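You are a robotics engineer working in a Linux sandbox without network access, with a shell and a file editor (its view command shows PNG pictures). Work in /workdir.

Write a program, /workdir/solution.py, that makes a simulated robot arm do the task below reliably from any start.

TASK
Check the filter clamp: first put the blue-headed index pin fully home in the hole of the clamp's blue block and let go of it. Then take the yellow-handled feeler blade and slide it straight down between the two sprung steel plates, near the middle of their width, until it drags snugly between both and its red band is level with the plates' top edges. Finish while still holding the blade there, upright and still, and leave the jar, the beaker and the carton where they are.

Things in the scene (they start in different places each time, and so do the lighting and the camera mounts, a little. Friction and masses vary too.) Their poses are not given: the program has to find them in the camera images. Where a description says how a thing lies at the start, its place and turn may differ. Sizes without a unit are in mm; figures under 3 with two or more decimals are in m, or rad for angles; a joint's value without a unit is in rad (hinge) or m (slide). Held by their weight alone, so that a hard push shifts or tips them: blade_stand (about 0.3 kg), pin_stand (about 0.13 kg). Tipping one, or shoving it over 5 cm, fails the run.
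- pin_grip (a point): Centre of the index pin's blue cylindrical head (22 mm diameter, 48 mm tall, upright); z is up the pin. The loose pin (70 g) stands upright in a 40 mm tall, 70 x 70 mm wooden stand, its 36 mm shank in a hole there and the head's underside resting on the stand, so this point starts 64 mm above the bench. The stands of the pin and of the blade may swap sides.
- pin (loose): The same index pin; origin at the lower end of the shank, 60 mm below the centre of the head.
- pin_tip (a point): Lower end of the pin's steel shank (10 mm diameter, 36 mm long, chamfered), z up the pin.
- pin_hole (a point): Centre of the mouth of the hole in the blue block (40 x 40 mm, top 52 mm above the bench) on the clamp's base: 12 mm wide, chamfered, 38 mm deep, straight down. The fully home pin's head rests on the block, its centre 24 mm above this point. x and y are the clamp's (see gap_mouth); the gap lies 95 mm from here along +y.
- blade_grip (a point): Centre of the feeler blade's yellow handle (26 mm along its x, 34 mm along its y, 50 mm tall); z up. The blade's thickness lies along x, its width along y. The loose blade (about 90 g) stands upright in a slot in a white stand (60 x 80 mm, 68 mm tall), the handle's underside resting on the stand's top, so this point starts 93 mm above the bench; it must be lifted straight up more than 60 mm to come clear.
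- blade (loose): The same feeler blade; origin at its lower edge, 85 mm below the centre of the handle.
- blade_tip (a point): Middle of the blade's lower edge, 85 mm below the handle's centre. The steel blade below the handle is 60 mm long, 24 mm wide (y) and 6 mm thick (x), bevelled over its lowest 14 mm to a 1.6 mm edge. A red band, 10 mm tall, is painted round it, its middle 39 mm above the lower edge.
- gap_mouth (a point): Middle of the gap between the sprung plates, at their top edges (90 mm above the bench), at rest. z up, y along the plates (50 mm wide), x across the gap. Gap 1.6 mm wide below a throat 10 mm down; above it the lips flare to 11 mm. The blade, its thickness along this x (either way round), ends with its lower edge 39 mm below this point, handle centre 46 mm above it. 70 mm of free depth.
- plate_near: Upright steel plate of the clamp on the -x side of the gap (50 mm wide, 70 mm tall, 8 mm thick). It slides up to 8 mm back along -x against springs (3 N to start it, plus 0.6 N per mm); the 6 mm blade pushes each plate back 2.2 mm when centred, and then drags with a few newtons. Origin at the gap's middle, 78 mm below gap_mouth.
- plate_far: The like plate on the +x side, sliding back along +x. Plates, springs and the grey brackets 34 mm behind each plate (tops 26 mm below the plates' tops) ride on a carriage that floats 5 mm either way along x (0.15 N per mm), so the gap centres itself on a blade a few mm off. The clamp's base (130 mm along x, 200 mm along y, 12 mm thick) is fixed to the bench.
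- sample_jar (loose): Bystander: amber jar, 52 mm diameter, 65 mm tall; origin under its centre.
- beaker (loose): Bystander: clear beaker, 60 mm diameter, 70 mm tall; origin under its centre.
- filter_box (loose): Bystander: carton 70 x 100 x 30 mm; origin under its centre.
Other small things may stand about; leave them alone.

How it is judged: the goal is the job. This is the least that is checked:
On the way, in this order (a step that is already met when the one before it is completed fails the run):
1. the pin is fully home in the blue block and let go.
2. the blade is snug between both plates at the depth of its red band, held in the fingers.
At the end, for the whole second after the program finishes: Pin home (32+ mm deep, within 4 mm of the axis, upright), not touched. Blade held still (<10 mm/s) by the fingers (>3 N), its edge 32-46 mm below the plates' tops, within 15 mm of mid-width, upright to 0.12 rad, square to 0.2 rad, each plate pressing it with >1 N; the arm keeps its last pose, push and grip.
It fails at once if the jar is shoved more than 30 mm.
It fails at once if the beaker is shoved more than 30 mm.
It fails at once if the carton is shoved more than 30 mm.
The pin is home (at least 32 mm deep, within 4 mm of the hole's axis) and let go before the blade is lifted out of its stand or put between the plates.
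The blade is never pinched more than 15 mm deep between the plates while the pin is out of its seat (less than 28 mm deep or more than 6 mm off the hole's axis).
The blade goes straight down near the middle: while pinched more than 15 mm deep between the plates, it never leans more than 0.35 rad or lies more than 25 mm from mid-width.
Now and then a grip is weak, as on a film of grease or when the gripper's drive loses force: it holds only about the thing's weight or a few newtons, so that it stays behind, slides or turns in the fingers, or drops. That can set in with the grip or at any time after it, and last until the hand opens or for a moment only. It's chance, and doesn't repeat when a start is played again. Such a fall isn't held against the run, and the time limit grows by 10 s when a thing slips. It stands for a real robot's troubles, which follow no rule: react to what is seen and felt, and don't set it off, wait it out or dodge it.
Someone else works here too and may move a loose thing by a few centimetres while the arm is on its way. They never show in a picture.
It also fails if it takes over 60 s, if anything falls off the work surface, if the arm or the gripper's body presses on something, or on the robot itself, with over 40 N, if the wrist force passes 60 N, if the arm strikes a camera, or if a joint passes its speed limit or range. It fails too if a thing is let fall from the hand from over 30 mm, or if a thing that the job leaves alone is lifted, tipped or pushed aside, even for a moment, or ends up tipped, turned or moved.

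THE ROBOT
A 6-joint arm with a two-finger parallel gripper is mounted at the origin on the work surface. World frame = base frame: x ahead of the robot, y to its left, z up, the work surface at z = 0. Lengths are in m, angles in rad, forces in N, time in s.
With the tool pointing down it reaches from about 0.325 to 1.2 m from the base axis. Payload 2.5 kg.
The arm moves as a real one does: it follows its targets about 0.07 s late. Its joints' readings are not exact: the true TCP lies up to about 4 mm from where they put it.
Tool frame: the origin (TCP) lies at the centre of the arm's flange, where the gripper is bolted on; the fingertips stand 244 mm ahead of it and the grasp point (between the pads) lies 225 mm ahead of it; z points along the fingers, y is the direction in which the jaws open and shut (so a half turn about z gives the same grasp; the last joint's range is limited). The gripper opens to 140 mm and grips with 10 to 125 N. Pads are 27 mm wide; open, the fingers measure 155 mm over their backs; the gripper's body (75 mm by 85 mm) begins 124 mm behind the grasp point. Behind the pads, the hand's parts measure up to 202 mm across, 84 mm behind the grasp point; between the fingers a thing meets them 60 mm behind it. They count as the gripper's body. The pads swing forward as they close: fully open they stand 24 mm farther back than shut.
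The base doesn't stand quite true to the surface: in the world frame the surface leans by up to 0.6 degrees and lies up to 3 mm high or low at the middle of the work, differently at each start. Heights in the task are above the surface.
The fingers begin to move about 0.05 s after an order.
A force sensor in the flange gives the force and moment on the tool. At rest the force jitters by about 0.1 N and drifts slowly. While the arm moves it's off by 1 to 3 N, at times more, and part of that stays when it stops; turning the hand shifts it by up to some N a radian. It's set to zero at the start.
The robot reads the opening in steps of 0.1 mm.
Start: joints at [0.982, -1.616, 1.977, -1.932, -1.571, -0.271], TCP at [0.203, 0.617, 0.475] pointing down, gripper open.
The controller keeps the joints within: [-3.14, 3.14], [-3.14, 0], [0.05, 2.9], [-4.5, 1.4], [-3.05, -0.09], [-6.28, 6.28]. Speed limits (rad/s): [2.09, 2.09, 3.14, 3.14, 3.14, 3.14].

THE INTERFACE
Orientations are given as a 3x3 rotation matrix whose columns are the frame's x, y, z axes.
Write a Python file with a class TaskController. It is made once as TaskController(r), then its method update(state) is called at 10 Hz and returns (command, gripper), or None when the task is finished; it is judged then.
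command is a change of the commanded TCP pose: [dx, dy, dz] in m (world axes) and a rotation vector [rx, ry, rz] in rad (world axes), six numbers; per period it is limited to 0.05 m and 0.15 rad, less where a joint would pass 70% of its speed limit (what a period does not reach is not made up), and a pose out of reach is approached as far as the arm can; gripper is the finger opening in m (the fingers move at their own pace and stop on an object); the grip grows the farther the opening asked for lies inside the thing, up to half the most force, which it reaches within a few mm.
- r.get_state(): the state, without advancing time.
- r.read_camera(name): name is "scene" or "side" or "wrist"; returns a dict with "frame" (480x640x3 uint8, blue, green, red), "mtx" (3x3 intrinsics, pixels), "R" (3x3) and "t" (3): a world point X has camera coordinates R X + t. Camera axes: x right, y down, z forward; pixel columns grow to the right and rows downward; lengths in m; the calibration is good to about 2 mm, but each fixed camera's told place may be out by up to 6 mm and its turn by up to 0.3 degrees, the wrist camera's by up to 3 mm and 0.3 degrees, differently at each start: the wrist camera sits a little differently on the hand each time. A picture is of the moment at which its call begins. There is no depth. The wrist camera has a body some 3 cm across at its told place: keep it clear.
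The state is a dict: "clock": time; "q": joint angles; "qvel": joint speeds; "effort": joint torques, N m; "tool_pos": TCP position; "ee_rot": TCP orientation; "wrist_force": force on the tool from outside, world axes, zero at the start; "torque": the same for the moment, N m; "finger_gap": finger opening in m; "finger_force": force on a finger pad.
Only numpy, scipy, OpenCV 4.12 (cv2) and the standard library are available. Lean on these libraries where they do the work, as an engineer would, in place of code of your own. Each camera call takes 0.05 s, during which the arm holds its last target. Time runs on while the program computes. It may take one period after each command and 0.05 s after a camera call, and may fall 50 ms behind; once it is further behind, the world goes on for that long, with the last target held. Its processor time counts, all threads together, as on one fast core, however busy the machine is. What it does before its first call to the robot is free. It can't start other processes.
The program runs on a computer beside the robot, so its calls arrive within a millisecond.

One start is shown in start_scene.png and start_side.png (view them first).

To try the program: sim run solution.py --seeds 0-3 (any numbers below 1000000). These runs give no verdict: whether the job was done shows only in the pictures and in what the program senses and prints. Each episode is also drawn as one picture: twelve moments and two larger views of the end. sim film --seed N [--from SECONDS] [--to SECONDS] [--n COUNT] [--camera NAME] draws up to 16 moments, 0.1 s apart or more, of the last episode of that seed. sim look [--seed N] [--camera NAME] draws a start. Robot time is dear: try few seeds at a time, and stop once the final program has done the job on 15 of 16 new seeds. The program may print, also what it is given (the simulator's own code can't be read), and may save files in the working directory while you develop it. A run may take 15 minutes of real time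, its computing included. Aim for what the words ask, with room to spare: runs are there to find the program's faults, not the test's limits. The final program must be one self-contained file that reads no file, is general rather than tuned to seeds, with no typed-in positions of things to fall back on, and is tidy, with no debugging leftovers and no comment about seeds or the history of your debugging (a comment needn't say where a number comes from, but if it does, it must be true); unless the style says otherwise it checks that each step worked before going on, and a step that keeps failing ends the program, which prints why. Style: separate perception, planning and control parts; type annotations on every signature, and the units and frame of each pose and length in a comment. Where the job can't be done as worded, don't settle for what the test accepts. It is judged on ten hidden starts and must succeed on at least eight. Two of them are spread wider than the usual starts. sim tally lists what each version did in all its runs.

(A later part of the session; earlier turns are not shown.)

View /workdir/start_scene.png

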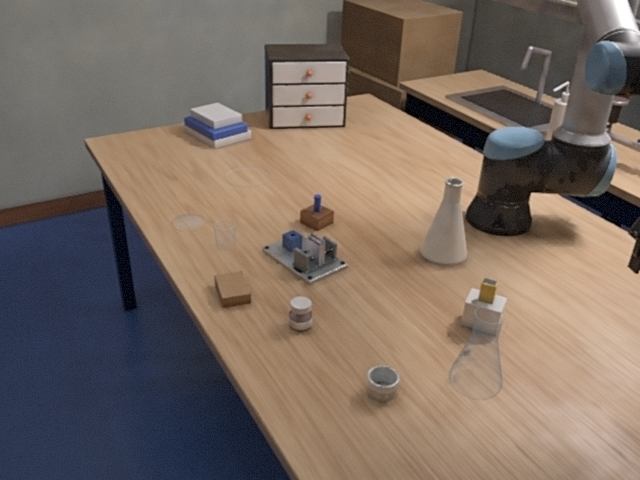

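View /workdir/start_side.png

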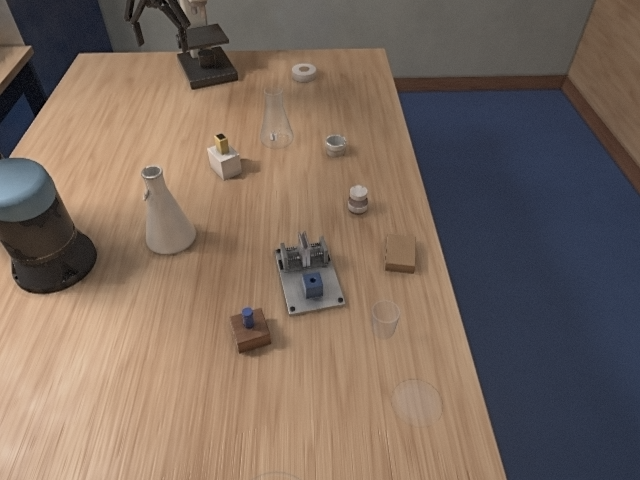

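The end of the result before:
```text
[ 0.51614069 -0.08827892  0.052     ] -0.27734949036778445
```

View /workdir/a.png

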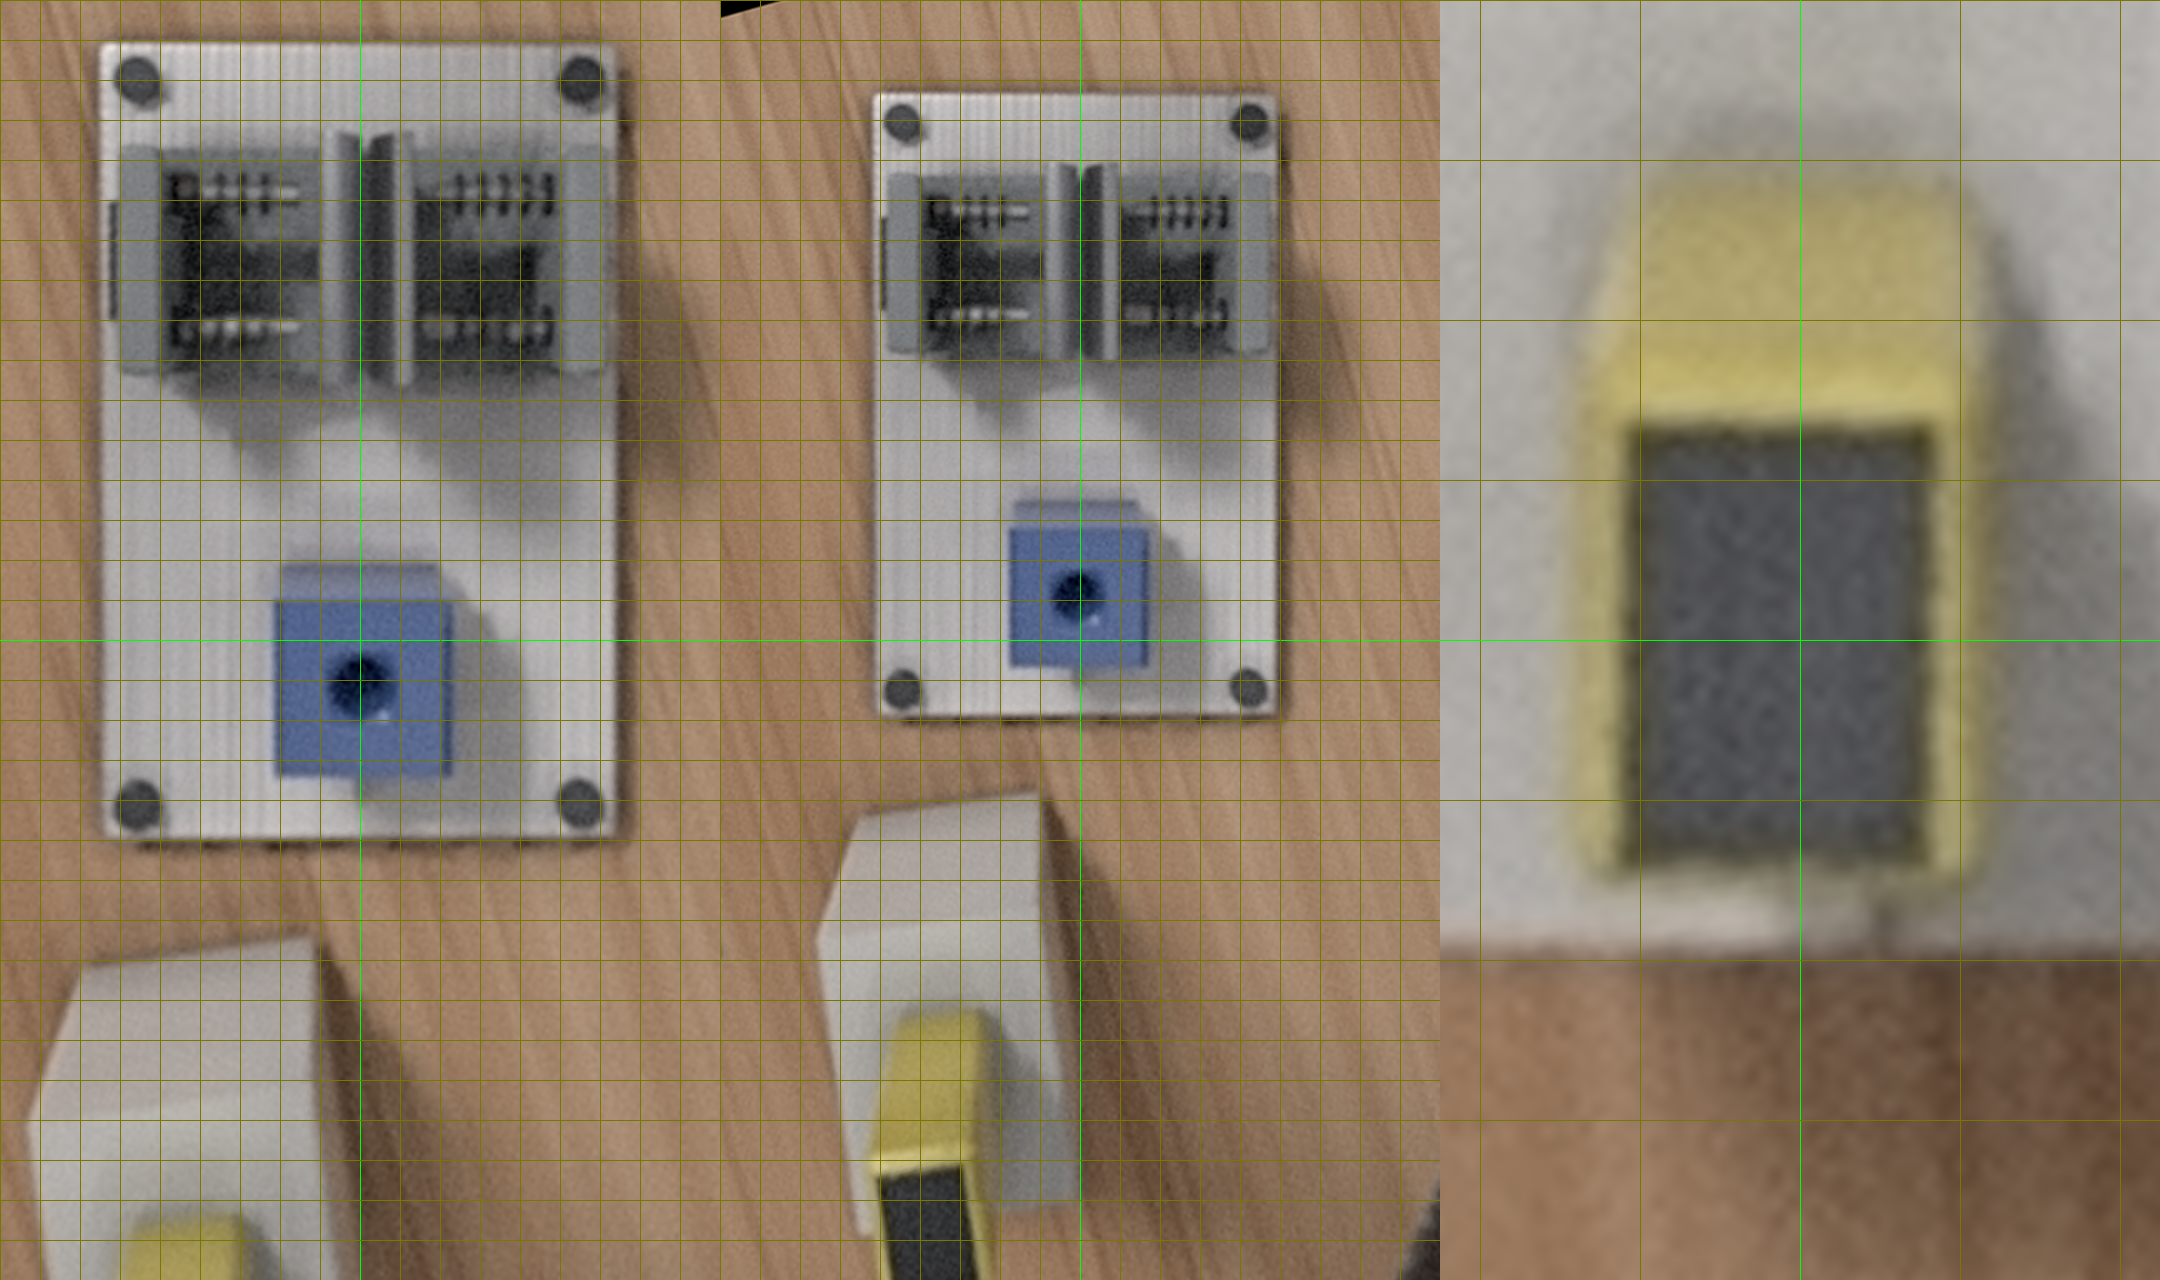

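```bash
cd /workdir; cat > part1.py <<'E'
"""Check the filter clamp: seat the index pin, then slide the feeler blade between the plates.

Lengths are in m, angles in rad, forces in N and times in s; image lengths are in px.
A Pose is a 4x4 matrix that maps a thing's own frame into the world frame, unless its
comment names another parent. The frames are:
  world  the robot's base; z up.
  hand   the tool's axes (z along the fingers, y across the jaws), at the grasp point.
  clamp  at the mouth of the pin's hole; z up, y towards the plates.
  pin    at the centre of the head; z up the pin.
  blade  at the centre of the handle; z up the blade, x through its thickness.
"""
from __future__ import annotations

from dataclasses import dataclass
from typing import Any, Callable, Generator, Iterable, Sequence, TypeVar

import cv2
import numpy as np
from scipy.ndimage import map_coordinates
from scipy.optimize import least_squares
from scipy.spatial.transform import Rotation

Array = np.ndarray
Pose = np.ndarray
T = TypeVar("T")
Steps = Generator[tuple[Array, float], None, T]  # yields one (command, opening) per period

# ======================================================================================
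# Geometry
# ======================================================================================

UP = np.array([0.0, 0.0, 1.0])
GRASP_REACH = 0.225      # m, flange to grasp point along the tool's z
HOLE_HEIGHT = 0.052      # m, mouth of the hole above the bench
GAP_MOUTH = np.array([0.0, 0.095, 0.038])  # m, clamp frame
PIN_HOME = 0.024         # m, centre of the seated pin's head above the hole's mouth
BLADE_DEPTH = 0.039      # m, edge below the plates' tops when the band is level with them


def make_pose(position: Sequence[float] = (0, 0, 0), rotvec: Sequence[float] = (0, 0, 0)) -> Pose:
    """Pose from a position (m) and a rotation vector (rad), both in the parent frame."""
    pose = np.eye(4)
    pose[:3, :3] = cv2.Rodrigues(np.array(rotvec, float))[0]
    pose[:3, 3] = position
    return pose


def shifted(pose: Pose, offset: Array) -> Pose:
    """The pose moved by an offset (m, parent frame)."""
    return make_pose(offset) @ pose


def apply(pose: Pose, points: Array) -> Array:
    """Points (m) of the pose's own frame, in its parent frame."""
    return points @ pose[:3, :3].T + pose[:3, 3]


def turn_between(start: Pose, end: Pose) -> Array:
    """Rotation vector (rad, parent frame) that turns one pose into the other."""
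    return Rotation.from_matrix(end[:3, :3] @ start[:3, :3].T).as_rotvec()


def box(half_x: float, half_y: float, levels: Sequence[float], y: float = 0.0) -> Array:
    """Corners (m) of a rectangle centred on (0, y), at each of the given z levels."""
    return np.array([(i * half_x, y + j * half_y, z) for z in levels for i in (-1, 1) for j in (-1, 1)])


def rings(radius: float, levels: Sequence[float], x: float = 0.0, y: float = 0.0) -> Array:
    """Points (m) of a circle centred on (x, y), at each of the given z levels."""
    angles = np.linspace(0, 2 * np.pi, 32, endpoint=False)
    return np.array([(x + radius * np.cos(a), y + radius * np.sin(a), z) for z in levels for a in angles])


# ======================================================================================
# Perception: known outlines are fitted to colour edges in the wrist camera's pictures
# ======================================================================================

# Weights on (blue, green, red). Wood and grey are both near zero in "yellow" and "red".
CUES = {
    "blue": (1.0, -0.5, -0.5),
    "yellow": (-1.0, 1.75, -0.75),
    "red": (1.3, -2.3, 1.0),
    "dark": (-0.114, -0.587, -0.299),
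}
MOUNT_SIGMA = np.array([0.002] * 3 + [0.003] * 3)  # m, rad: doubt about the camera's told mount
EDGE_SIGMA = 1.0         # px, doubt about one edge point
EDGE_SPACING = 2.5       # px between edge points
MIN_EDGE_SLOPE = 2.5     # cue levels per px


@dataclass(frozen=True)
class Outline:
    """A convex part of a thing, stronger in one cue than what surrounds it in a picture."""
    vertices: Array      # m, the thing's frame
    cue: str


Model = Sequence[Outline]

CLAMP_MODEL = (
    Outline(box(0.020, 0.020, [0.0]), "blue"),
    Outline(box(0.065, 0.100, [-0.040], y=0.050), "blue"),
    *(Outline(rings(0.0055, [-0.040, -0.037], x, y), "dark")
      for x in (-0.055, 0.055) for y in (-0.040, 0.140)),
)
PIN_MODEL = (
    Outline(rings(0.011, [0.024]), "blue"),
    Outline(rings(0.011, [-0.024, 0.024]), "blue"),
)
BLADE_MODEL = (
    Outline(box(0.010, 0.014, [0.026]), "dark"),
    Outline(box(0.013, 0.017, [-0.025, 0.025]), "yellow"),
)


class View:
    """One picture, with the pose of the camera that took it."""

    def __init__(self, shot: dict[str, Array], mount: Pose) -> None:
        self.intrinsics = shot["mtx"]
        self.told = np.eye(4)  # world in the camera frame, as the robot tells it
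        self.told[:3, :3], self.told[:3, 3] = shot["R"], shot["t"]
        self.mount = mount     # told camera frame in the true camera frame
        frame = cv2.GaussianBlur(shot["frame"].astype(np.float32), (0, 0), 0.7)
        self.cues = {name: frame @ np.float32(weights) for name, weights in CUES.items()}

    def project(self, points: Array) -> Array:
        """Pixels of world points (m)."""
        rays = apply(self.mount @ self.told, points) @ self.intrinsics.T
        return rays[:, :2] / rays[:, 2:]

    def point_at(self, pixel: Array, height: float) -> Array:
        """World point (m) seen at a pixel, given its world z (m)."""
        camera = np.linalg.inv(self.mount @ self.told)
        ray = camera[:3, :3] @ np.linalg.solve(self.intrinsics, [*pixel, 1.0])
        return camera[:3, 3] + ray * (height - camera[2, 3]) / ray[2]

    def sample(self, cue: str, pixels: Array) -> Array:
        """The cue at the given pixels; nan outside the picture."""
        return map_coordinates(self.cues[cue], [pixels[..., 1], pixels[..., 0]], order=1, cval=np.nan)


@dataclass
class Edges:
    """Points of a model's outlines and where they lie in one view."""
    points: Array        # m, the thing's frame
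    pixels: Array        # px
    normals: Array       # outward unit vectors in the picture


@dataclass
class Fit:
    pose: Pose
    support: float       # share of the model's outlines that lie on an edge in the pictures


def trace(outline: Outline, pose: Pose, view: View) -> Edges:
    """Evenly spaced points round the outline's silhouette, as far as it is in the picture."""
    corners = view.project(apply(pose, outline.vertices))
    hull = cv2.convexHull(corners.astype(np.float32), returnPoints=False)[:, 0]
    start, end = hull, np.roll(hull, -1)
    sides = corners[end] - corners[start]
    lengths = np.linalg.norm(sides, axis=1) + 1e-9
    reached = np.cumsum(lengths)
    along = np.linspace(0, reached[-1], int(np.clip(reached[-1] / EDGE_SPACING, 8, 160)), endpoint=False)
    side = np.searchsorted(reached, along, side="right")
    rest = ((reached[side] - along) / lengths[side])[:, None]
    points = rest * outline.vertices[start[side]] + (1 - rest) * outline.vertices[end[side]]
    normals = (sides[:, ::-1] * (1, -1) / lengths[:, None])[side]
    pixels = view.project(apply(pose, points))
    inside = np.all((pixels > 3) & (pixels < np.array(view.cues["dark"].shape[::-1]) - 4), axis=1)
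    return Edges(points[inside], pixels[inside], normals[inside])


def snap(edges: Edges, cue: str, view: View, reach: float) -> Edges:
    """Those points with an edge within reach (px) along their normal, moved on to that edge."""
    offsets = np.arange(-reach - 1, reach + 1.01, 0.5)
    profile = view.sample(cue, edges.pixels[:, None] + offsets[:, None] * edges.normals[:, None])
    slope = np.nan_to_num(profile[:, :-4] - profile[:, 4:]) / 2
    best = np.clip(slope.argmax(axis=1), 1, slope.shape[1] - 2)
    before, peak, after = (slope[np.arange(len(best)), best + k] for k in (-1, 0, 1))
    found = (peak > MIN_EDGE_SLOPE) & (peak >= before) & (peak >= after)
    offset = offsets[best + 2] + 0.25 * (after - before) / np.maximum(2 * peak - before - after, 1e-6)
    pixels = edges.pixels + offset[:, None] * edges.normals
    return Edges(edges.points[found], pixels[found], edges.normals[found])


def support(model: Model, pose: Pose, views: Sequence[View], reach: float = 1.5) -> float:
    """Mean share of each outline in view that has an edge within reach (px)."""
    traced = [(trace(outline, pose, view), outline.cue, view) for view in views for outline in model]
    shares = [len(snap(edges, cue, view, reach).points) / len(edges.points)
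              for edges, cue, view in traced if len(edges.points) > 4]
    return float(np.mean(shares)) if shares else 0.0


def fit(model: Model, guess: Pose, views: Sequence[View], sigma: Sequence[float],
        reaches: Sequence[float] = (6, 3, 2), calibrate: bool = False) -> Fit:
    """Refine a pose so that the model's outlines lie on edges in all the views.

    sigma is the doubt about the guess along and about the thing's own axes (m, rad); a zero
    locks that freedom. With calibrate, the views' camera mount is refined as well.
    """
    scale = np.r_[sigma, MOUNT_SIGMA * calibrate]
    free = np.flatnonzero(scale)

    def unpack(x: Array) -> Pose:
        change = np.zeros(12)
        change[free] = x * scale[free]
        if calibrate:
            for view in views:
                view.mount = make_pose(change[6:9], change[9:])
        return guess @ make_pose(change[:3], change[3:6])

    def residuals(x: Array, matches: list[tuple[View, Edges]]) -> Array:
        pose = unpack(x)
        misses = np.concatenate([np.sum((view.project(apply(pose, e.points)) - e.pixels) * e.normals, axis=1)
                                 for view, e in matches])
        knee = reach / 4  # px; larger misses count for less and less
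        return np.r_[np.sign(misses) * knee * np.sqrt(np.log1p((misses / knee) ** 2)) / EDGE_SIGMA, x]

    x = np.zeros(len(free))
    for reach in reaches:
        pose = unpack(x)
        matches = []
        for view in views:
            parts = [snap(trace(outline, pose, view), outline.cue, view, reach) for outline in model]
            matches.append((view, Edges(*(np.vstack([getattr(part, name) for part in parts])
                                          for name in ("points", "pixels", "normals")))))
        x = least_squares(residuals, x, args=(matches,), method="lm", ftol=1e-3).x
    pose = unpack(x)
    return Fit(pose, support(model, pose, views))


def blobs(view: View, cue: str, level: float, height: float, areas: tuple[float, float]) -> list[Array]:
    """World centres (m) of the patches above a level in a cue, taken to lie at a world z (m).

    Only patches whose area there lies in the given range (m^2) are kept.
    """
    contours, _ = cv2.findContours(np.uint8(view.cues[cue] > level), cv2.RETR_EXTERNAL, cv2.CHAIN_APPROX_SIMPLE)
    centres = []
    for contour in contours:
        moments = cv2.moments(cv2.convexHull(contour))
        if moments["m00"] < 20:
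            continue
        pixel = np.array([moments["m10"], moments["m01"]]) / moments["m00"]
        centre, right, below = (view.point_at(pixel + step, height) for step in ((0, 0), (1, 0), (0, 1)))
        area = moments["m00"] * np.linalg.norm(np.cross(right - centre, below - centre))
        if areas[0] < area < areas[1]:
            centres.append(centre)
    return centres


def best_fit(model: Model, guesses: Iterable[Pose], view: View, sigma: Sequence[float]) -> Fit | None:
    """The best of the fits started from the most promising guesses."""
    ranked = sorted(guesses, key=lambda guess: -support(model, guess, [view], reach=4))
    return max((fit(model, guess, [view], sigma, (8, 4, 2)) for guess in ranked[:3]),
               key=lambda result: result.support, default=None)
E
cat > t4.py <<'E'
from part1 import *
import pickle,glob,time
np.set_printoptions(precision=4,suppress=True)
def draw(img,model,pose,v,s=3):
    for o in model:
        e=trace(o,pose,v)
        for p in e.pixels: cv2.circle(img,tuple(np.int32((p+.5)*s)),1,(0,255,0),-1)
for f in sorted(glob.glob('data/p1*')):
    L,tr=pickle.load(open(f,'rb'))
    V=[View(c,np.eye(4)) for n,s,c in L[3:] if n=='wrist']
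    t=time.time()
    b=blobs(V[0],'blue',20,.05,(8e-4,4e-3));print(b,blobs(V[0],'blue',20,.08,(2e-4,1.5e-3)),blobs(V[0],'yellow',28,.11,(4e-4,4e-3)))
    F=best_fit(CLAMP_MODEL,[make_pose(c,(0,0,a)) for c in b for a in np.arange(0,6.28,.08)],V[0],[.01,.01,.004,0,0,.1]);print(F.pose[:3,3],F.support,time.time()-t)
    t=time.time()
    for vs in ([0,3,4],[3,4],[0,1,2,3,4]):
        G=fit(CLAMP_MODEL,F.pose,[V[i] for i in vs],[.01,.01,.005,.008,.008,.05],(8,4,2,2),True);m=V[3].mount
        print(vs,G.pose[:3,3],Rotation.from_matrix(G.pose[:3,:3]).as_rotvec(),G.support,m[:3,3],Rotation.from_matrix(m[:3,:3]).as_rotvec(),time.time()-t)
    for v in V: v.mount=m
    for o in CLAMP_MODEL:
      for v in V[3:5]:
        e=snap(trace(o,G.pose,v),o.cue,v,2);d=np.sum((e.pixels-v.project(apply(G.pose,e.points)))*e.normals,1)
        if len(d)>5: print(' ',o.cue,len(d),np.linalg.lstsq(np.c_[e.normals,d*0+1],d,rcond=None)[0],d.std().round(2))
    for nm,M,cue,lv,z,ar,ids in (('pin',PIN_MODEL,'blue',20,.064,(2e-4,1.5e-3),[5,6]),('blade',BLADE_MODEL,'yellow',28,.093,(4e-4,4e-3),[1,2])):
        for i in [0]+ids:
            t=time.time()
            F=best_fit(M,[make_pose(c-.015*UP,(0,0,a)) for c in blobs(V[i],cue,lv,z+.015,ar) for a in (np.arange(0,3.14,.2) if nm=='blade' else [0])],V[i],[.01,.01,.003,0,0,.2*(nm=='blade')])
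            print(nm,i,F.pose[:3,3],Rotation.from_matrix(F.pose[:3,:3]).as_rotvec(),F.support,time.time()-t)
        G=fit(M,F.pose,[V[i] for i in ids],[.01,.01,.005,0,0,.2*(nm=='blade')]);print(G.pose[:3,3],G.support)
        for o in M:
          for v in [V[i] for i in ids]:
            e=snap(trace(o,G.pose,v),o.cue,v,2);d=np.sum((e.pixels-v.project(apply(G.pose,e.points)))*e.normals,1)
            if len(d)>5: print(' ',o.cue,len(d),np.linalg.lstsq(np.c_[e.normals,d*0+1],d,rcond=None)[0],d.std().round(2))
E
python3 t4.py
```

```text
[array([ 0.5146, -0.0843,  0.05  ])] [array([0.5506, 0.2476, 0.08  ])] [array([ 0.4532, -0.1829,  0.11  ])]
[ 0.5149 -0.0842  0.0568] 0.9989451476793249 0.08879852294921875
[0, 3, 4] [ 0.5166 -0.0862  0.0532] [ 0.0026  0.0046 -0.2776] 0.9826537196619625 [0.0007 0.0022 0.0012] [ 0.0003 -0.0036 -0.0019] 0.03440284729003906
[3, 4] [ 0.5165 -0.0863  0.0529] [ 0.0053  0.004  -0.2768] 0.9782169117647058 [0.0002 0.0017 0.0011] [-0.0012 -0.0022 -0.0007] 0.05932354927062988
[0, 1, 2, 3, 4] [ 0.5164 -0.0863  0.0532] [ 0.0032  0.0015 -0.2854] 0.943964222559319 [0.0004 0.0014 0.001 ] [-0.0014 -0.0025 -0.0096] 0.11088824272155762
  blue 73 [-0.0374 -0.0782 -0.3437] 0.16
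  blue 73 [ 0.1759 -0.0817 -0.3695] 0.2
  blue 145 [ 0.1382 -0.0265 -0.0232] 0.39
  blue 156 [ 0.0091  0.0211 -0.0943] 0.44
  dark 14 [-0.1005  0.0039  0.2077] 0.35
  dark 14 [0.1432 0.0225 0.2336] 0.25
  dark 15 [-0.0825  0.1132  0.0343] 0.32
  dark 14 [0.0558 0.0159 0.2173] 0.13
  dark 15 [-0.3284  0.2334  0.1516] 0.32
  dark 14 [-0.066  -0.2321  0.097 ] 0.24
  dark 16 [-0.0284  0.1616  0.446 ] 0.24
  dark 16 [0.2003 0.2445 0.3126] 0.31
pin 0 [0.5554 0.2437 0.0633] [0. 0. 0.] 0.896551724137931 0.004246950149536133
pin 5 [0.5551 0.2419 0.0611] [0. 0. 0.] 0.9431818181818181 0.004525661468505859
pin 6 [0.5564 0.2407 0.0631] [0. 0. 0.] 0.8913043478260869 0.004502773284912109
[0.5565 0.2417 0.0656] 0.846256038647343
  blue 35 [-0.0736  0.113  -0.2602] 0.16
  blue 34 [-0.0615  0.0394 -0.0166] 0.22
  blue 37 [-0.2267  0.6973 -0.6158] 0.54
  blue 37 [-0.2224  0.7477 -0.4757] 0.59
blade 0 [ 0.4469 -0.1949  0.0925] [0.     0.     2.9639] 0.825 0.020353317260742188
blade 1 [ 0.4469 -0.1934  0.0894] [0.     0.     3.0065] 0.8880597014925373 0.019542217254638672
blade 2 [ 0.448  -0.1952  0.0901] [0.    0.    3.006] 0.9264705882352942 0.02036118507385254
[ 0.4484 -0.1938  0.0937] 0.8476220275344181
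  dark 46 [ 0.0429  0.0078 -0.5216] 0.24
  dark 46 [-0.1793  0.2015 -0.3155] 0.36
  yellow 50 [-0.3081  0.3555 -0.3544] 0.53
  yellow 61 [ 0.1078  0.2998 -0.3811] 0.64
[array([ 0.5724, -0.0766,  0.05  ])] [array([0.5571, 0.2407, 0.08  ]), array([ 0.574 , -0.0738,  0.08  ])] []
[ 0.5718 -0.0771  0.0521] 1.0 0.09485483169555664
[0, 3, 4] [ 0.5723 -0.0786  0.0501] [-0.0042  0.0094 -0.2384] 0.9684689153439153 [0.0001 0.0004 0.0004] [ 0.0002 -0.0022 -0.0018] 0.03190302848815918
[3, 4] [ 0.5723 -0.0787  0.0499] [-0.0024  0.0101 -0.2371] 0.9485367063492064 [-0.0011  0.0002  0.0004] [-0.0002  0.0009  0.0004] 0.05534005165100098
[0, 1, 2, 3, 4] [ 0.5722 -0.0787  0.0499] [-0.0029  0.0082 -0.2483] 0.9048909033979292 [-0.0013 -0.0007  0.0002] [-0.0023  0.0017 -0.0109] 0.10608553886413574
  blue 73 [-0.0989 -0.1785 -0.4047] 0.23
  blue 72 [ 0.0799  0.114  -0.4348] 0.27
  blue 144 [ 0.1281 -0.0451 -0.0835] 0.36
  blue 159 [-0.01   -0.2739  0.0609] 0.43
  dark 12 [-0.0865 -0.2119  0.3112] 0.36
  dark 13 [0.2265 0.3103 0.5126] 0.48
  dark 15 [-0.7537  0.0418  0.0645] 0.6
  dark 16 [ 0.0081 -0.2618  0.2807] 0.24
  dark 15 [ 0.0519 -0.3733  0.4146] 0.4
  dark 14 [0.1825 0.2305 0.0884] 0.24
  dark 16 [-0.3768 -0.1677  0.4933] 0.33
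  dark 16 [0.1212 0.149  0.4978] 0.21
pin 0 [0.5611 0.2414 0.063 ] [0. 0. 0.] 0.896551724137931 0.008144617080688477
pin 5 [0.561  0.2419 0.0588] [0. 0. 0.] 0.875 0.004429817199707031
pin 6 [0.5612 0.2414 0.0593] [0. 0. 0.] 0.8888888888888888 0.004628896713256836
[0.5613 0.2417 0.0597] 0.8705808080808081
  blue 35 [-0.1427  0.016  -0.2076] 0.19
  blue 34 [-0.0319  0.1611 -0.1229] 0.21
  blue 38 [-0.1814  0.6457 -0.624 ] 0.52
  blue 42 [-0.3114  0.635  -0.5505] 0.61
Traceback (most recent call last):
  File "/workdir/t4.py", line 27, in <module>
    print(nm,i,F.pose[:3,3],Rotation.from_matrix(F.pose[:3,:3]).as_rotvec(),F.support,time.time()-t)
               ^^^^^^
AttributeError: 'NoneType' object has no attribute 'pose'
```

```bash
cd /workdir; cat > t5.py <<'E'
from part1 import *
import pickle,glob,time
np.set_printoptions(precision=4,suppress=True)
rows=[]
for f in sorted(glob.glob('data/p1*')):
    L,tr=pickle.load(open(f,'rb'))
    V=[View(c,np.eye(4)) for n,s,c in L[3:] if n=='wrist']
    rows.append(np.hstack([np.clip(V[0].cues[k]*3+100,0,255) for k in('yellow','red','blue')]))
    b=blobs(V[0],'blue',20,.05,(8e-4,4e-3))
    F=best_fit(CLAMP_MODEL,[make_pose(c,(0,0,a)) for c in b for a in np.arange(0,6.28,.08)],V[0],[.01,.01,.004,0,0,.1])
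    M=[]
    for v in V:
        G=fit(CLAMP_MODEL,F.pose,[v],[.01,.01,.01,.01,.01,.05],(8,4,2,2));print(G.pose[:3,3],Rotation.from_matrix(G.pose[:3,:3]).as_rotvec(),G.support)
        if G.support>.8:
            for o in CLAMP_MODEL: M.append((v,snap(trace(o,G.pose,v),o.cue,v,2)))
    for use in ([0,0,0,0],[1,0,0,0],[0,1,0,0],[1,1,1,1]):
        def res(x):
            P=F.pose@make_pose(x[:3],x[3:6]);m=make_pose(x[6:9],x[9:12]);r=[];y=x[12:]*use
            for v,e in M:
                X=apply(m@v.told@P,e.points);u=X[:,:2]/X[:,2:];u=u*(1+y[1]+y[0]*(u**2).sum(1,keepdims=True))+y[2:4]
                r.append(((u*v.intrinsics[0,0]+v.intrinsics[:2,2]-e.pixels)*e.normals).sum(1))
            return np.r_[np.concatenate(r),x[6:12]/MOUNT_SIGMA,x[12:]]
        s=least_squares(res,np.zeros(16),loss='soft_l1',f_scale=.5,x_scale=.002);print(use,s.cost,s.x)
cv2.imwrite('a.png',np.vstack(rows))
E
python3 t5.py
```

View /workdir/a.png

```text
[ 0.5152 -0.084   0.0577] [-0.0041  0.0049 -0.2761] 0.9978902953586498
[ 0.5133 -0.0852  0.0537] [ 0.0076  0.0039 -0.2774] 0.8489583333333334
[ 0.5147 -0.0879  0.0531] [ 0.0001  0.0014 -0.2746] 0.9727272727272727
[ 0.5141 -0.0859  0.0526] [ 0.0075  0.0035 -0.2767] 0.984375
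[ 0.5161 -0.0886  0.0524] [ 0.0027  0.0076 -0.2766] 0.9720588235294118
[ 0.517  -0.0868  0.0511] [ 0.0024 -0.0017 -0.2771] 0.9285714285714285
[ 0.5196 -0.09    0.0531] [-0.0014  0.0027 -0.2724] 0.7497683039851714
[0, 0, 0, 0] 111.775694968534 [ 0.002  -0.0017 -0.0042  0.0039  0.0011 -0.0103  0.0003  0.0015  0.0002
 -0.0016 -0.0021 -0.0106  0.      0.      0.      0.    ]
[1, 0, 0, 0] 110.09807192522968 [ 0.002  -0.0016 -0.0045  0.0024  0.0018 -0.0101  0.0002  0.0016  0.0002
 -0.0015 -0.0017 -0.0105  0.0047  0.      0.      0.    ]
[0, 1, 0, 0] 104.39425052347696 [ 0.0019 -0.0017 -0.0097  0.0041 -0.0003 -0.0101  0.0004  0.0021  0.0002
 -0.0034 -0.0022 -0.0106  0.      0.0151  0.      0.    ]
[1, 1, 1, 1] 100.65042657413501 [ 0.002  -0.0016 -0.0109  0.003   0.001  -0.0101  0.0003  0.0023  0.0002
  0.0009 -0.0006 -0.0104  0.004   0.0166 -0.0015  0.0048]
[ 0.572  -0.0768  0.0526] [-0.0063  0.0051 -0.2362] 1.0
[ 0.5705 -0.0793  0.0517] [-0.0086  0.0048 -0.236 ] 0.647030565063352
[ 0.5699 -0.0802  0.0501] [-0.0028  0.0054 -0.2383] 0.9802845528455284
[ 0.5719 -0.0779  0.0492] [-0.0035  0.0114 -0.238 ] 0.9024801587301589
[ 0.5714 -0.0791  0.0498] [-0.0011  0.0055 -0.2369] 0.9707506613756612
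[ 0.5752 -0.0792  0.0487] [ 0.0042  0.0059 -0.2369] 0.9611111111111111
[ 0.5751 -0.0753  0.0563] [ 0.001   0.0036 -0.2352] 0.5456640737539614
[0, 0, 0, 0] 93.66542542567856 [ 0.0008 -0.0018 -0.0024  0.0015  0.008  -0.0124 -0.0012 -0.0008 -0.0002
 -0.0025  0.0016 -0.0107  0.      0.      0.      0.    ]
[1, 0, 0, 0] 93.66537876979652 [ 0.0008 -0.0018 -0.0024  0.0015  0.008  -0.0124 -0.0012 -0.0008 -0.0002
 -0.0025  0.0016 -0.0107  0.      0.      0.      0.    ]
[0, 1, 0, 0] 91.9544032460116 [ 0.0008 -0.0018 -0.0048  0.0018  0.0067 -0.0124 -0.0011 -0.0007 -0.0002
 -0.0038  0.0015 -0.0108  0.      0.007   0.      0.    ]
[1, 1, 1, 1] 86.62075248247312 [ 0.0008 -0.0018 -0.0054  0.0001  0.008  -0.012  -0.0009 -0.0007 -0.0001
 -0.0002  0.0062 -0.0101  0.0002  0.008  -0.0056  0.0041]
[ WARN:0@1.381] global loadsave.cpp:1063 imwrite_ Unsupported depth image for selected encoder is fallbacked to CV_8U.
```

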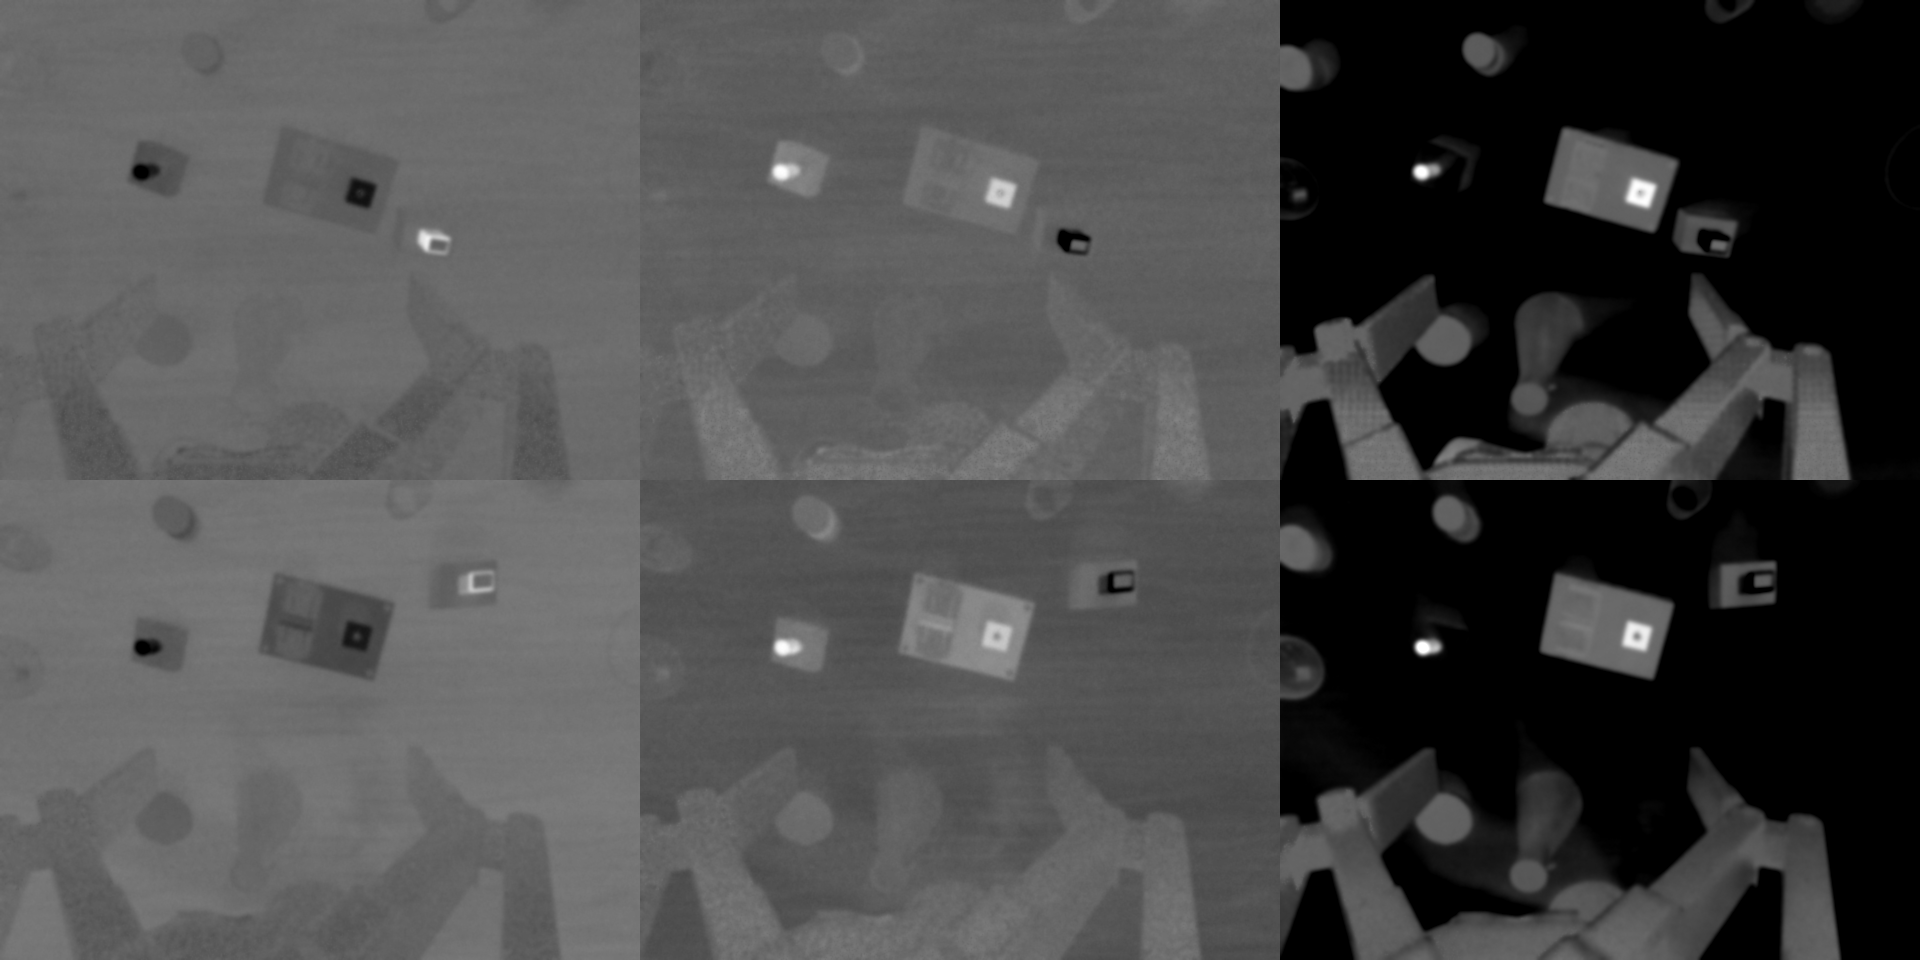

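```bash
cd /workdir; python3 - <<'E'
s=open('part1.py').read()
s=s.replace("box(0.020, 0.020, [0.0])","box(0.0197, 0.0197, [0.0])").replace("rings(0.0055,","rings(0.0057,").replace("box(0.010, 0.014, [0.026])","box(0.0097, 0.0137, [0.0255])")
s=s.replace("[0.002] * 3 + [0.003] * 3","[0.002, 0.002, 0.002, 0.003, 0.003, 0.008]")
open('part1.py','w').write(s)
E
cat > part2.py <<'E'

def hand_down(position, yaw):
    return make_pose(position,(0,0,yaw))@np.diag([1.,-1,-1,1])
def yaw_of(p): return np.arctan2(p[1,0],p[0,0])
class TaskController:
    def __init__(s,r):
        s.r=r; s.g=s.run(); s.grip=0.14; s.mount=np.eye(4)
    def update(s,st):
        s.st=st
        return next(s.g,None)
    @property
    def hand(s):
        p=np.eye(4);p[:3,:3]=s.st['ee_rot'];p[:3,3]=s.st['tool_pos'];return p@make_pose((0,0,GRASP_REACH))
    def step(s,p):
        a,b=(x@make_pose((0,0,-GRASP_REACH)) for x in (s.t,p));s.t=p
        yield np.r_[b[:3,3]-a[:3,3],turn_between(a,b)],s.grip
    def wait(s,n):
        for k in range(n): yield from s.step(s.t)
    def go(s,p,v=.45,n0=2):
        a=s.t;d=p[:3,3]-a[:3,3];w=turn_between(a,p)
        n=int(max(np.linalg.norm(d)/v,np.linalg.norm(w)/1.4,.2)*15.8)+1
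        for u in (1-np.cos(np.linspace(0,np.pi,n+1)[1:]))/2:
            q=make_pose(a[:3,3]+u*d,u*w);q[:3,:3]=q[:3,:3]@a[:3,:3];yield from s.step(q)
        yield from s.wait(n0)
    def look(s): return View(s.r.read_camera('wrist'),s.mount)
    def run(s):
        np.set_printoptions(precision=4,suppress=True,linewidth=200)
        s.t=s.hand
        yield from s.go(hand_down((.3,.5,.33),.9),n0=0)
        yield from s.go(hand_down((.5,0,.47),0))
        v0=s.look()
        b=blobs(v0,'blue',20,.05,(8e-4,4e-3))
        C=best_fit(CLAMP_MODEL,[make_pose(c,(0,0,a)) for c in b for a in np.arange(0,6.28,.08)],v0,[.01,.01,.004,0,0,.1]).pose
        pin=[p for p in blobs(v0,'blue',20,.08,(2e-4,1.5e-3)) if np.linalg.norm(p[:2]-C[:2,3])>.04][0]
        bl=blobs(v0,'yellow',np.median(v0.cues['yellow'])+12,.11,(4e-4,4e-3))[0]
        y=yaw_of(C);V=[v0]
        yield from s.go(hand_down(apply(C,np.array([0,.03,.12])),y));V.append(s.look())
        s.grip=.07
        yield from s.go(hand_down(apply(C,np.array([0,.09,.12])),y-np.pi/2));V.append(s.look())
        G=fit(CLAMP_MODEL,C,V,[.01,.01,.005,.008,.008,.05],(8,4,2,2),True);s.mount=V[0].mount;C=G.pose
        print('clamp',C[:3,3],turn_between(np.eye(4),C),G.support,s.mount[:3,3],turn_between(np.eye(4),s.mount))
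        for nm,M,p,cue,ar in(('pin',PIN_MODEL,pin,'blue',(2e-4,1.5e-3)),('blade',BLADE_MODEL,bl,'yellow',(4e-4,4e-3))):
            B=nm=='blade';z=C[2,3]-.052+(.093 if B else .064);sig=[.01,.01,.003,0,0,.2*B]
            yield from s.go(hand_down((p[0],p[1]+.06,.18),y-np.pi/2));va=s.look()
            c=min(blobs(va,cue,np.median(va.cues[cue])+12 if B else 20,z+.015,ar),key=lambda c:np.linalg.norm(c-p))
            F=best_fit(M,[make_pose(c-.015*UP,(0,0,a)) for a in (np.arange(-1.57,1.57,.2) if B else [y])],va,sig);P=F.pose
            print(nm,P[:3,3],F.support,z)
            yield from s.go(hand_down(P[:3,3]+.055*UP,yaw_of(P)-np.pi/2));vb=s.look()
            F=fit(M,P,[va,vb],sig);P=F.pose;print(P[:3,3],F.support)
            yield from s.go(hand_down(P[:3,3]+.003*UP,yaw_of(P)-np.pi/2),.2);vc=s.look()
            F=fit(M,P,[va,vb,vc],sig);P=F.pose;print(P[:3,3],F.support)
            s.grip=.014
            yield from s.wait(9);s.look()
            H=np.linalg.inv(s.hand)@P;print('held',H[:3,3],s.st['finger_gap'],s.st['finger_force']);H[1,3]=0
            yield from s.go(shifted(s.t,(.125 if B else .075)*UP*(1 if not B else .95)),.25);v=s.look()
            F=fit(M,s.hand@H,[v],[.003,.003,.0,0,0,0]);H=np.linalg.inv(s.hand)@F.pose;print('held',H[:3,3],F.support)
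            goal=C@make_pose(GAP_MOUTH+.046*UP if B else .024*UP)@np.linalg.inv(H)
            yield from s.go(shifted(goal,(.075 if B else .075)*UP));s.look()
            yield from s.go(shifted(goal,.046*UP));v=s.look();s.r.read_camera('side');s.r.read_camera('scene')
            F=fit(CLAMP_MODEL,C,[v],[.003,.003,.0,0,0,.01]);print('clamp',F.pose[:3,3],F.support);C=F.pose
            F=fit(M,s.hand@H,[v],[.003,.003,.0,0,0,0]);H=np.linalg.inv(s.hand)@F.pose;print('held',H[:3,3],F.support)
            goal=C@make_pose(GAP_MOUTH+.046*UP if B else .024*UP)@np.linalg.inv(H)
            yield from s.go(shifted(goal,.046*UP))
            f0=s.st['wrist_force']
            for h in np.arange(.045,-.0001 if B else -.006,-.001):
                yield from s.step(shifted(goal,h*C[:3,2]));f=s.st['wrist_force']-f0
                print(round(h,3),f.round(1),end=';')
                if np.linalg.norm(f)>(20 if B else 10): break
            yield from s.wait(3);print(s.st['wrist_force']-f0);s.look()
            if not B:
                s.grip=.07;yield from s.wait(7);s.look()
                yield from s.go(shifted(s.t,.1*UP));v=s.look()
                F=fit(M,C@make_pose(.024*UP),[v],[0.0003,0.0003,.01,0,0,0]);print('seated',(np.linalg.inv(C)@F.pose)[:3,3],F.support)
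E
cat > rec.py <<'E'

import pickle as _pk, time as _tm
_Inner=TaskController
class _Rec:
    def __init__(s,r): s.r=r; s.log=[]
    def get_state(s): return s.r.get_state()
    def read_camera(s,n):
        st=s.r.get_state(); c=s.r.read_camera(n); s.log.append((n,st,c)); return c
class TaskController:
    def __init__(s,r): s.rec=_Rec(r); s.c=_Inner(s.rec); s.tr=[]; s.name='data/r_%d.pkl'%_tm.time_ns(); s.n=0
    def update(s,st):
        s.tr.append(st)
        try: c=s.c.update(st)
        except Exception:
            import traceback; traceback.print_exc(); print(traceback.format_exc()); c=None
        if len(s.tr)==1: print(s.name)
        if c is None or len(s.tr)%20==0:
            with open(s.name,'ab') as f: _pk.dump((s.rec.log,s.tr[s.n:]),f)
            s.rec.log=[]; s.n=len(s.tr)
        return c
E
cat > util.py <<'E'
import pickle,glob,cv2,numpy as np
np.set_printoptions(precision=4,suppress=True,linewidth=200)
def load(f):
    if isinstance(f,int): f=sorted(glob.glob('data/r_*'))[f]
    L=[];T=[]
    with open(f,'rb') as h:
        while 1:
            try: a,b=pickle.load(h);L+=a;T+=b
            except EOFError: return L,T
def sheet(I,n,name='a.png'):
    I=list(I)
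    while len(I)%n: I.append(I[0]*0)
    cv2.imwrite(name,np.vstack([np.hstack(I[i:i+n]) for i in range(0,len(I),n)]))
E
cat part1.py part2.py rec.py > dev.py; sim run dev.py --seeds 1-2
```

```text
seed 1: ran (34.35 s, 0.1 s of it while the program computed)
  peaks (forces smoothed over 0.04 s; joint_speed as a share of its limit): {'wrist_N': 7.45, 'joint_speed': 0.46}
  printed:
    data/r_1799217533398730485.pkl
    clamp [0.6497 0.0244 0.0485] [0.0012 0.0059 0.2756] 0.9092492089428365 [-0.0025  0.0008  0.0007] [-0.0033 -0.0013 -0.0076]
    pin [0.497  0.2406 0.0597] 0.9054054054054055 0.06045493823039427
    [0.4969 0.2406 0.0619] 0.8745173745173745
    [0.4969 0.2407 0.0618] 0.8781635108689904
    held [-0.0001  0.0001  0.0032] 0.019897 23.892038762569427
    held [-0.      0.0004  0.0032] 0.5334967320261438
    clamp [0.6495 0.0244 0.0485] 0.6135151900266279
    held [-0.0004  0.0003  0.0032] 0.5322712418300654
    0.045 [ 0.2 -0.5  0.1];0.044 [ 0.2  0.1 -0. ];0.043 [ 0.5 -0.3 -0.6];0.042 [ 0.4 -0.1 -1.2];0.041 [ 0.9 -0.2 -1.3];0.04 [ 0.4  0.3 -1.4];0.039 [ 0.6 -0.  -1.1];0.038 [ 0.1  0.2 -0.8];0.037 [ 0.9  0.2 -0.6];0.036 [ 0.3 -0.1 -0.9];0.035 [-0.  -0.1 -0.8];0.034 [-0.2  0.3 -1.6];0.033 [ 0.6  0.3 -1.3];0.032 [ 0.9  0.1 -0.9];0.031 [ 0.5 -0.1 -1. ];0.03 [ 0.3  0.2 -1. ];0.029 [ 0.6 -0.6 -0.7];0.028 [ 0.2 -1.2 -0.5];0.027 [ 0.5 -0.8 -1.2];0.026 [-0.1 -0.1 -1.5];0.025 [ 0.7 -0.3 -1. ];0.024 [ 0.9 -0.7 -1.2];0.023 [ 0.2 -0.8 -1.3];0.022 [ 0.  -0.9 -1.4];0.021 [ 0.2 -0.2 -1.5];0.02 [-0.1 -0.2 -1.5];0.019 [-0.2 -0.8 -1. ];0.018 [-0.1 -0.9 -0.6];0.017 [-0.5 -0.5 -0.7];0.016 [ 0.   0.1 -0.8];0.015 [ 0.2 -0.7 -0.9];0.014 [ 0.1 -0.5 -0.9];0.013 [ 0.2 -0.2 -0.8];0.012 [-0.3 -0.3 -0.5];0.011 [-0.  -0.5 -0.7];0.01 [ 0.5 -0.3 -0.9];0.009 [ 0.  -0.3 -0.5];0.008 [ 0.2 -0.1 -0.8];0.007 [ 0.3  0.2 -1. ];0.006 [ 0.1 -0.1 -0.8];0.005 [ 0.5 -0.5 -1. ];0.004 [ 0.7 -0.2 -1.1];0.003 [ 0.6 -0.1 -0.6];0.002 [ 0.5  0.4 -1.4];0.001 [ 0.1  0.4 -0.7];-0.0 [ 0.7  0.4 -0.8];-0.001 [-0.6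  0.1  2.9];-0.002 [-0.2 -0.3  2.7];-0.003 [-0.  -0.8  3. ];-0.004 [-0.  -0.7  2.6];-0.005 [-0.1 -0.9  2.7];[-0.5349 -0.5226  2.434 ]
    seated [ 0.0005 -0.0001  0.0227] 0.5093167701863355
    blade [ 0.4417 -0.2135  0.0917] 0.9565217391304348 0.08945609221384199
    [ 0.4417 -0.2135  0.092 ] 0.8827380952380952
    [ 0.4418 -0.2135  0.0918] 0.8111437006364542
    held [-0.0002  0.0002  0.0035] 0.024442000000000002 61.2689995765686
    held [ 0.0001 -0.0004  0.0035] 0.5417851821752675
    clamp [0.6497 0.0244 0.0485] 0.8603174603174603
    held [-0.     -0.0003  0.0035] 0.660503860219423
    0.045 [ 0.   0.3 -0.2];0.044 [ 0.4 -0.2 -0.3];0.043 [ 0.5 -0.7 -0.1];0.042 [ 0.4 -0.6  0.5];0.041 [ 0.3 -0.8  0.2];0.04 [-0.  -0.5 -0.5];0.039 [ 0.1 -0.3  0.2];0.038 [ 0.2  0.2 -0.1];0.037 [0.5 0.3 0.3];0.036 [ 0.4  0.4 -0.4];0.035 [0.4 0.2 0.1];0.034 [-0.4  0.2  0. ];0.033 [-0.4  0.2 -0.1];0.032 [-0.1  0.2  0.4];0.031 [ 0.5 -0.1  0.7];0.03 [ 0.3 -0.1  0.2];0.029 [-0.1 -0.5  0.1];0.028 [ 0.3 -0.3  0. ];0.027 [ 0.2 -0.   2.3];0.026 [-0.5 -0.2  2.9];0.025 [-0.2  0.1  2.3];0.024 [0.1 0.3 2.7];0.023 [0.4 0.8 2.6];0.022 [0.7 0.7 2.9];0.021 [0.7 0.6 2.8];0.02 [0.2 0.5 2.8];0.019 [0.3 0.  3.4];0.018 [ 0.3 -0.3  3.2];0.017 [ 0.5 -0.4  3.3];0.016 [ 0.6 -0.2  3. ];0.015 [0.1 0.3 3.6];0.014 [ 0.  -0.7  3.6];0.013 [-0.1 -0.6  2.3];0.012 [-0.3 -0.8  2.2];0.011 [-0.6 -0.4  1.7];0.01 [-0.7 -0.3  1.9];0.009 [-0.6  0.   1.6];0.008 [-0.5 -0.2  1.5];0.007 [-0.1  0.1  1.9];0.006 [-0.2 -0.1  1.4];0.005 [-0.4 -0.4  1.7];0.004 [-0.2 -0.5  2.2];0.003 [-0.1 -0.1  1.9];0.002 [-0.5  0.   2.2];0.001 [-0.4 -0.5  1.9];-0.0 [-0.5 -0.3  2.6];[-0.4425 -0.3103  2.1022]
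seed 2: ran (4.44 s, 0.19 s of it while the program computed)
  peaks (forces smoothed over 0.04 s; joint_speed as a share of its limit): {'wrist_N': 2.78, 'joint_speed': 0.45}
  printed:
    Traceback (most recent call last):
      File "/workdir/dev.py", line 343, in update
        try: c=s.c.update(st)
               ~~~~~~~~~~^^^^
      File "/workdir/dev.py", line 267, in update
        return next(s.g,None)
      File "/workdir/dev.py", line 292, in run
        bl=blobs(v0,'yellow',np.median(v0.cues['yellow'])+12,.11,(4e-4,4e-3))[0]
           ~~~~~~~~~~~~~~~~~~~~~~~~~~~~~~~~~~~~~~~~~~~~~~~~~~~~~~~~~~~~~~~~~~^^^
    IndexError: list index out of range
    data/r_1799217533311593285.pkl
    Traceback (most recent call last):
      File "/workdir/dev.py", line 343, in update
        try: c=s.c.update(st)
               ~~~~~~~~~~^^^^
      File "/workdir/dev.py", line 267, in update
        return next(s.g,None)
      File "/workdir/dev.py", line 292, in run
        bl=blobs(v0,'yellow',np.median(v0.cues['yellow'])+12,.11,(4e-4,4e-3))[0]
           ~~~~~~~~~~~~~~~~~~~~~~~~~~~~~~~~~~~~~~~~~~~~~~~~~~~~~~~~~~~~~~~~~~^^^
    IndexError: list index out of range
seed 1 drawn, picture: /workdir/pics/film_6_1.png
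seed 2 drawn, picture: /workdir/pics/film_6_2.png
2 run
```

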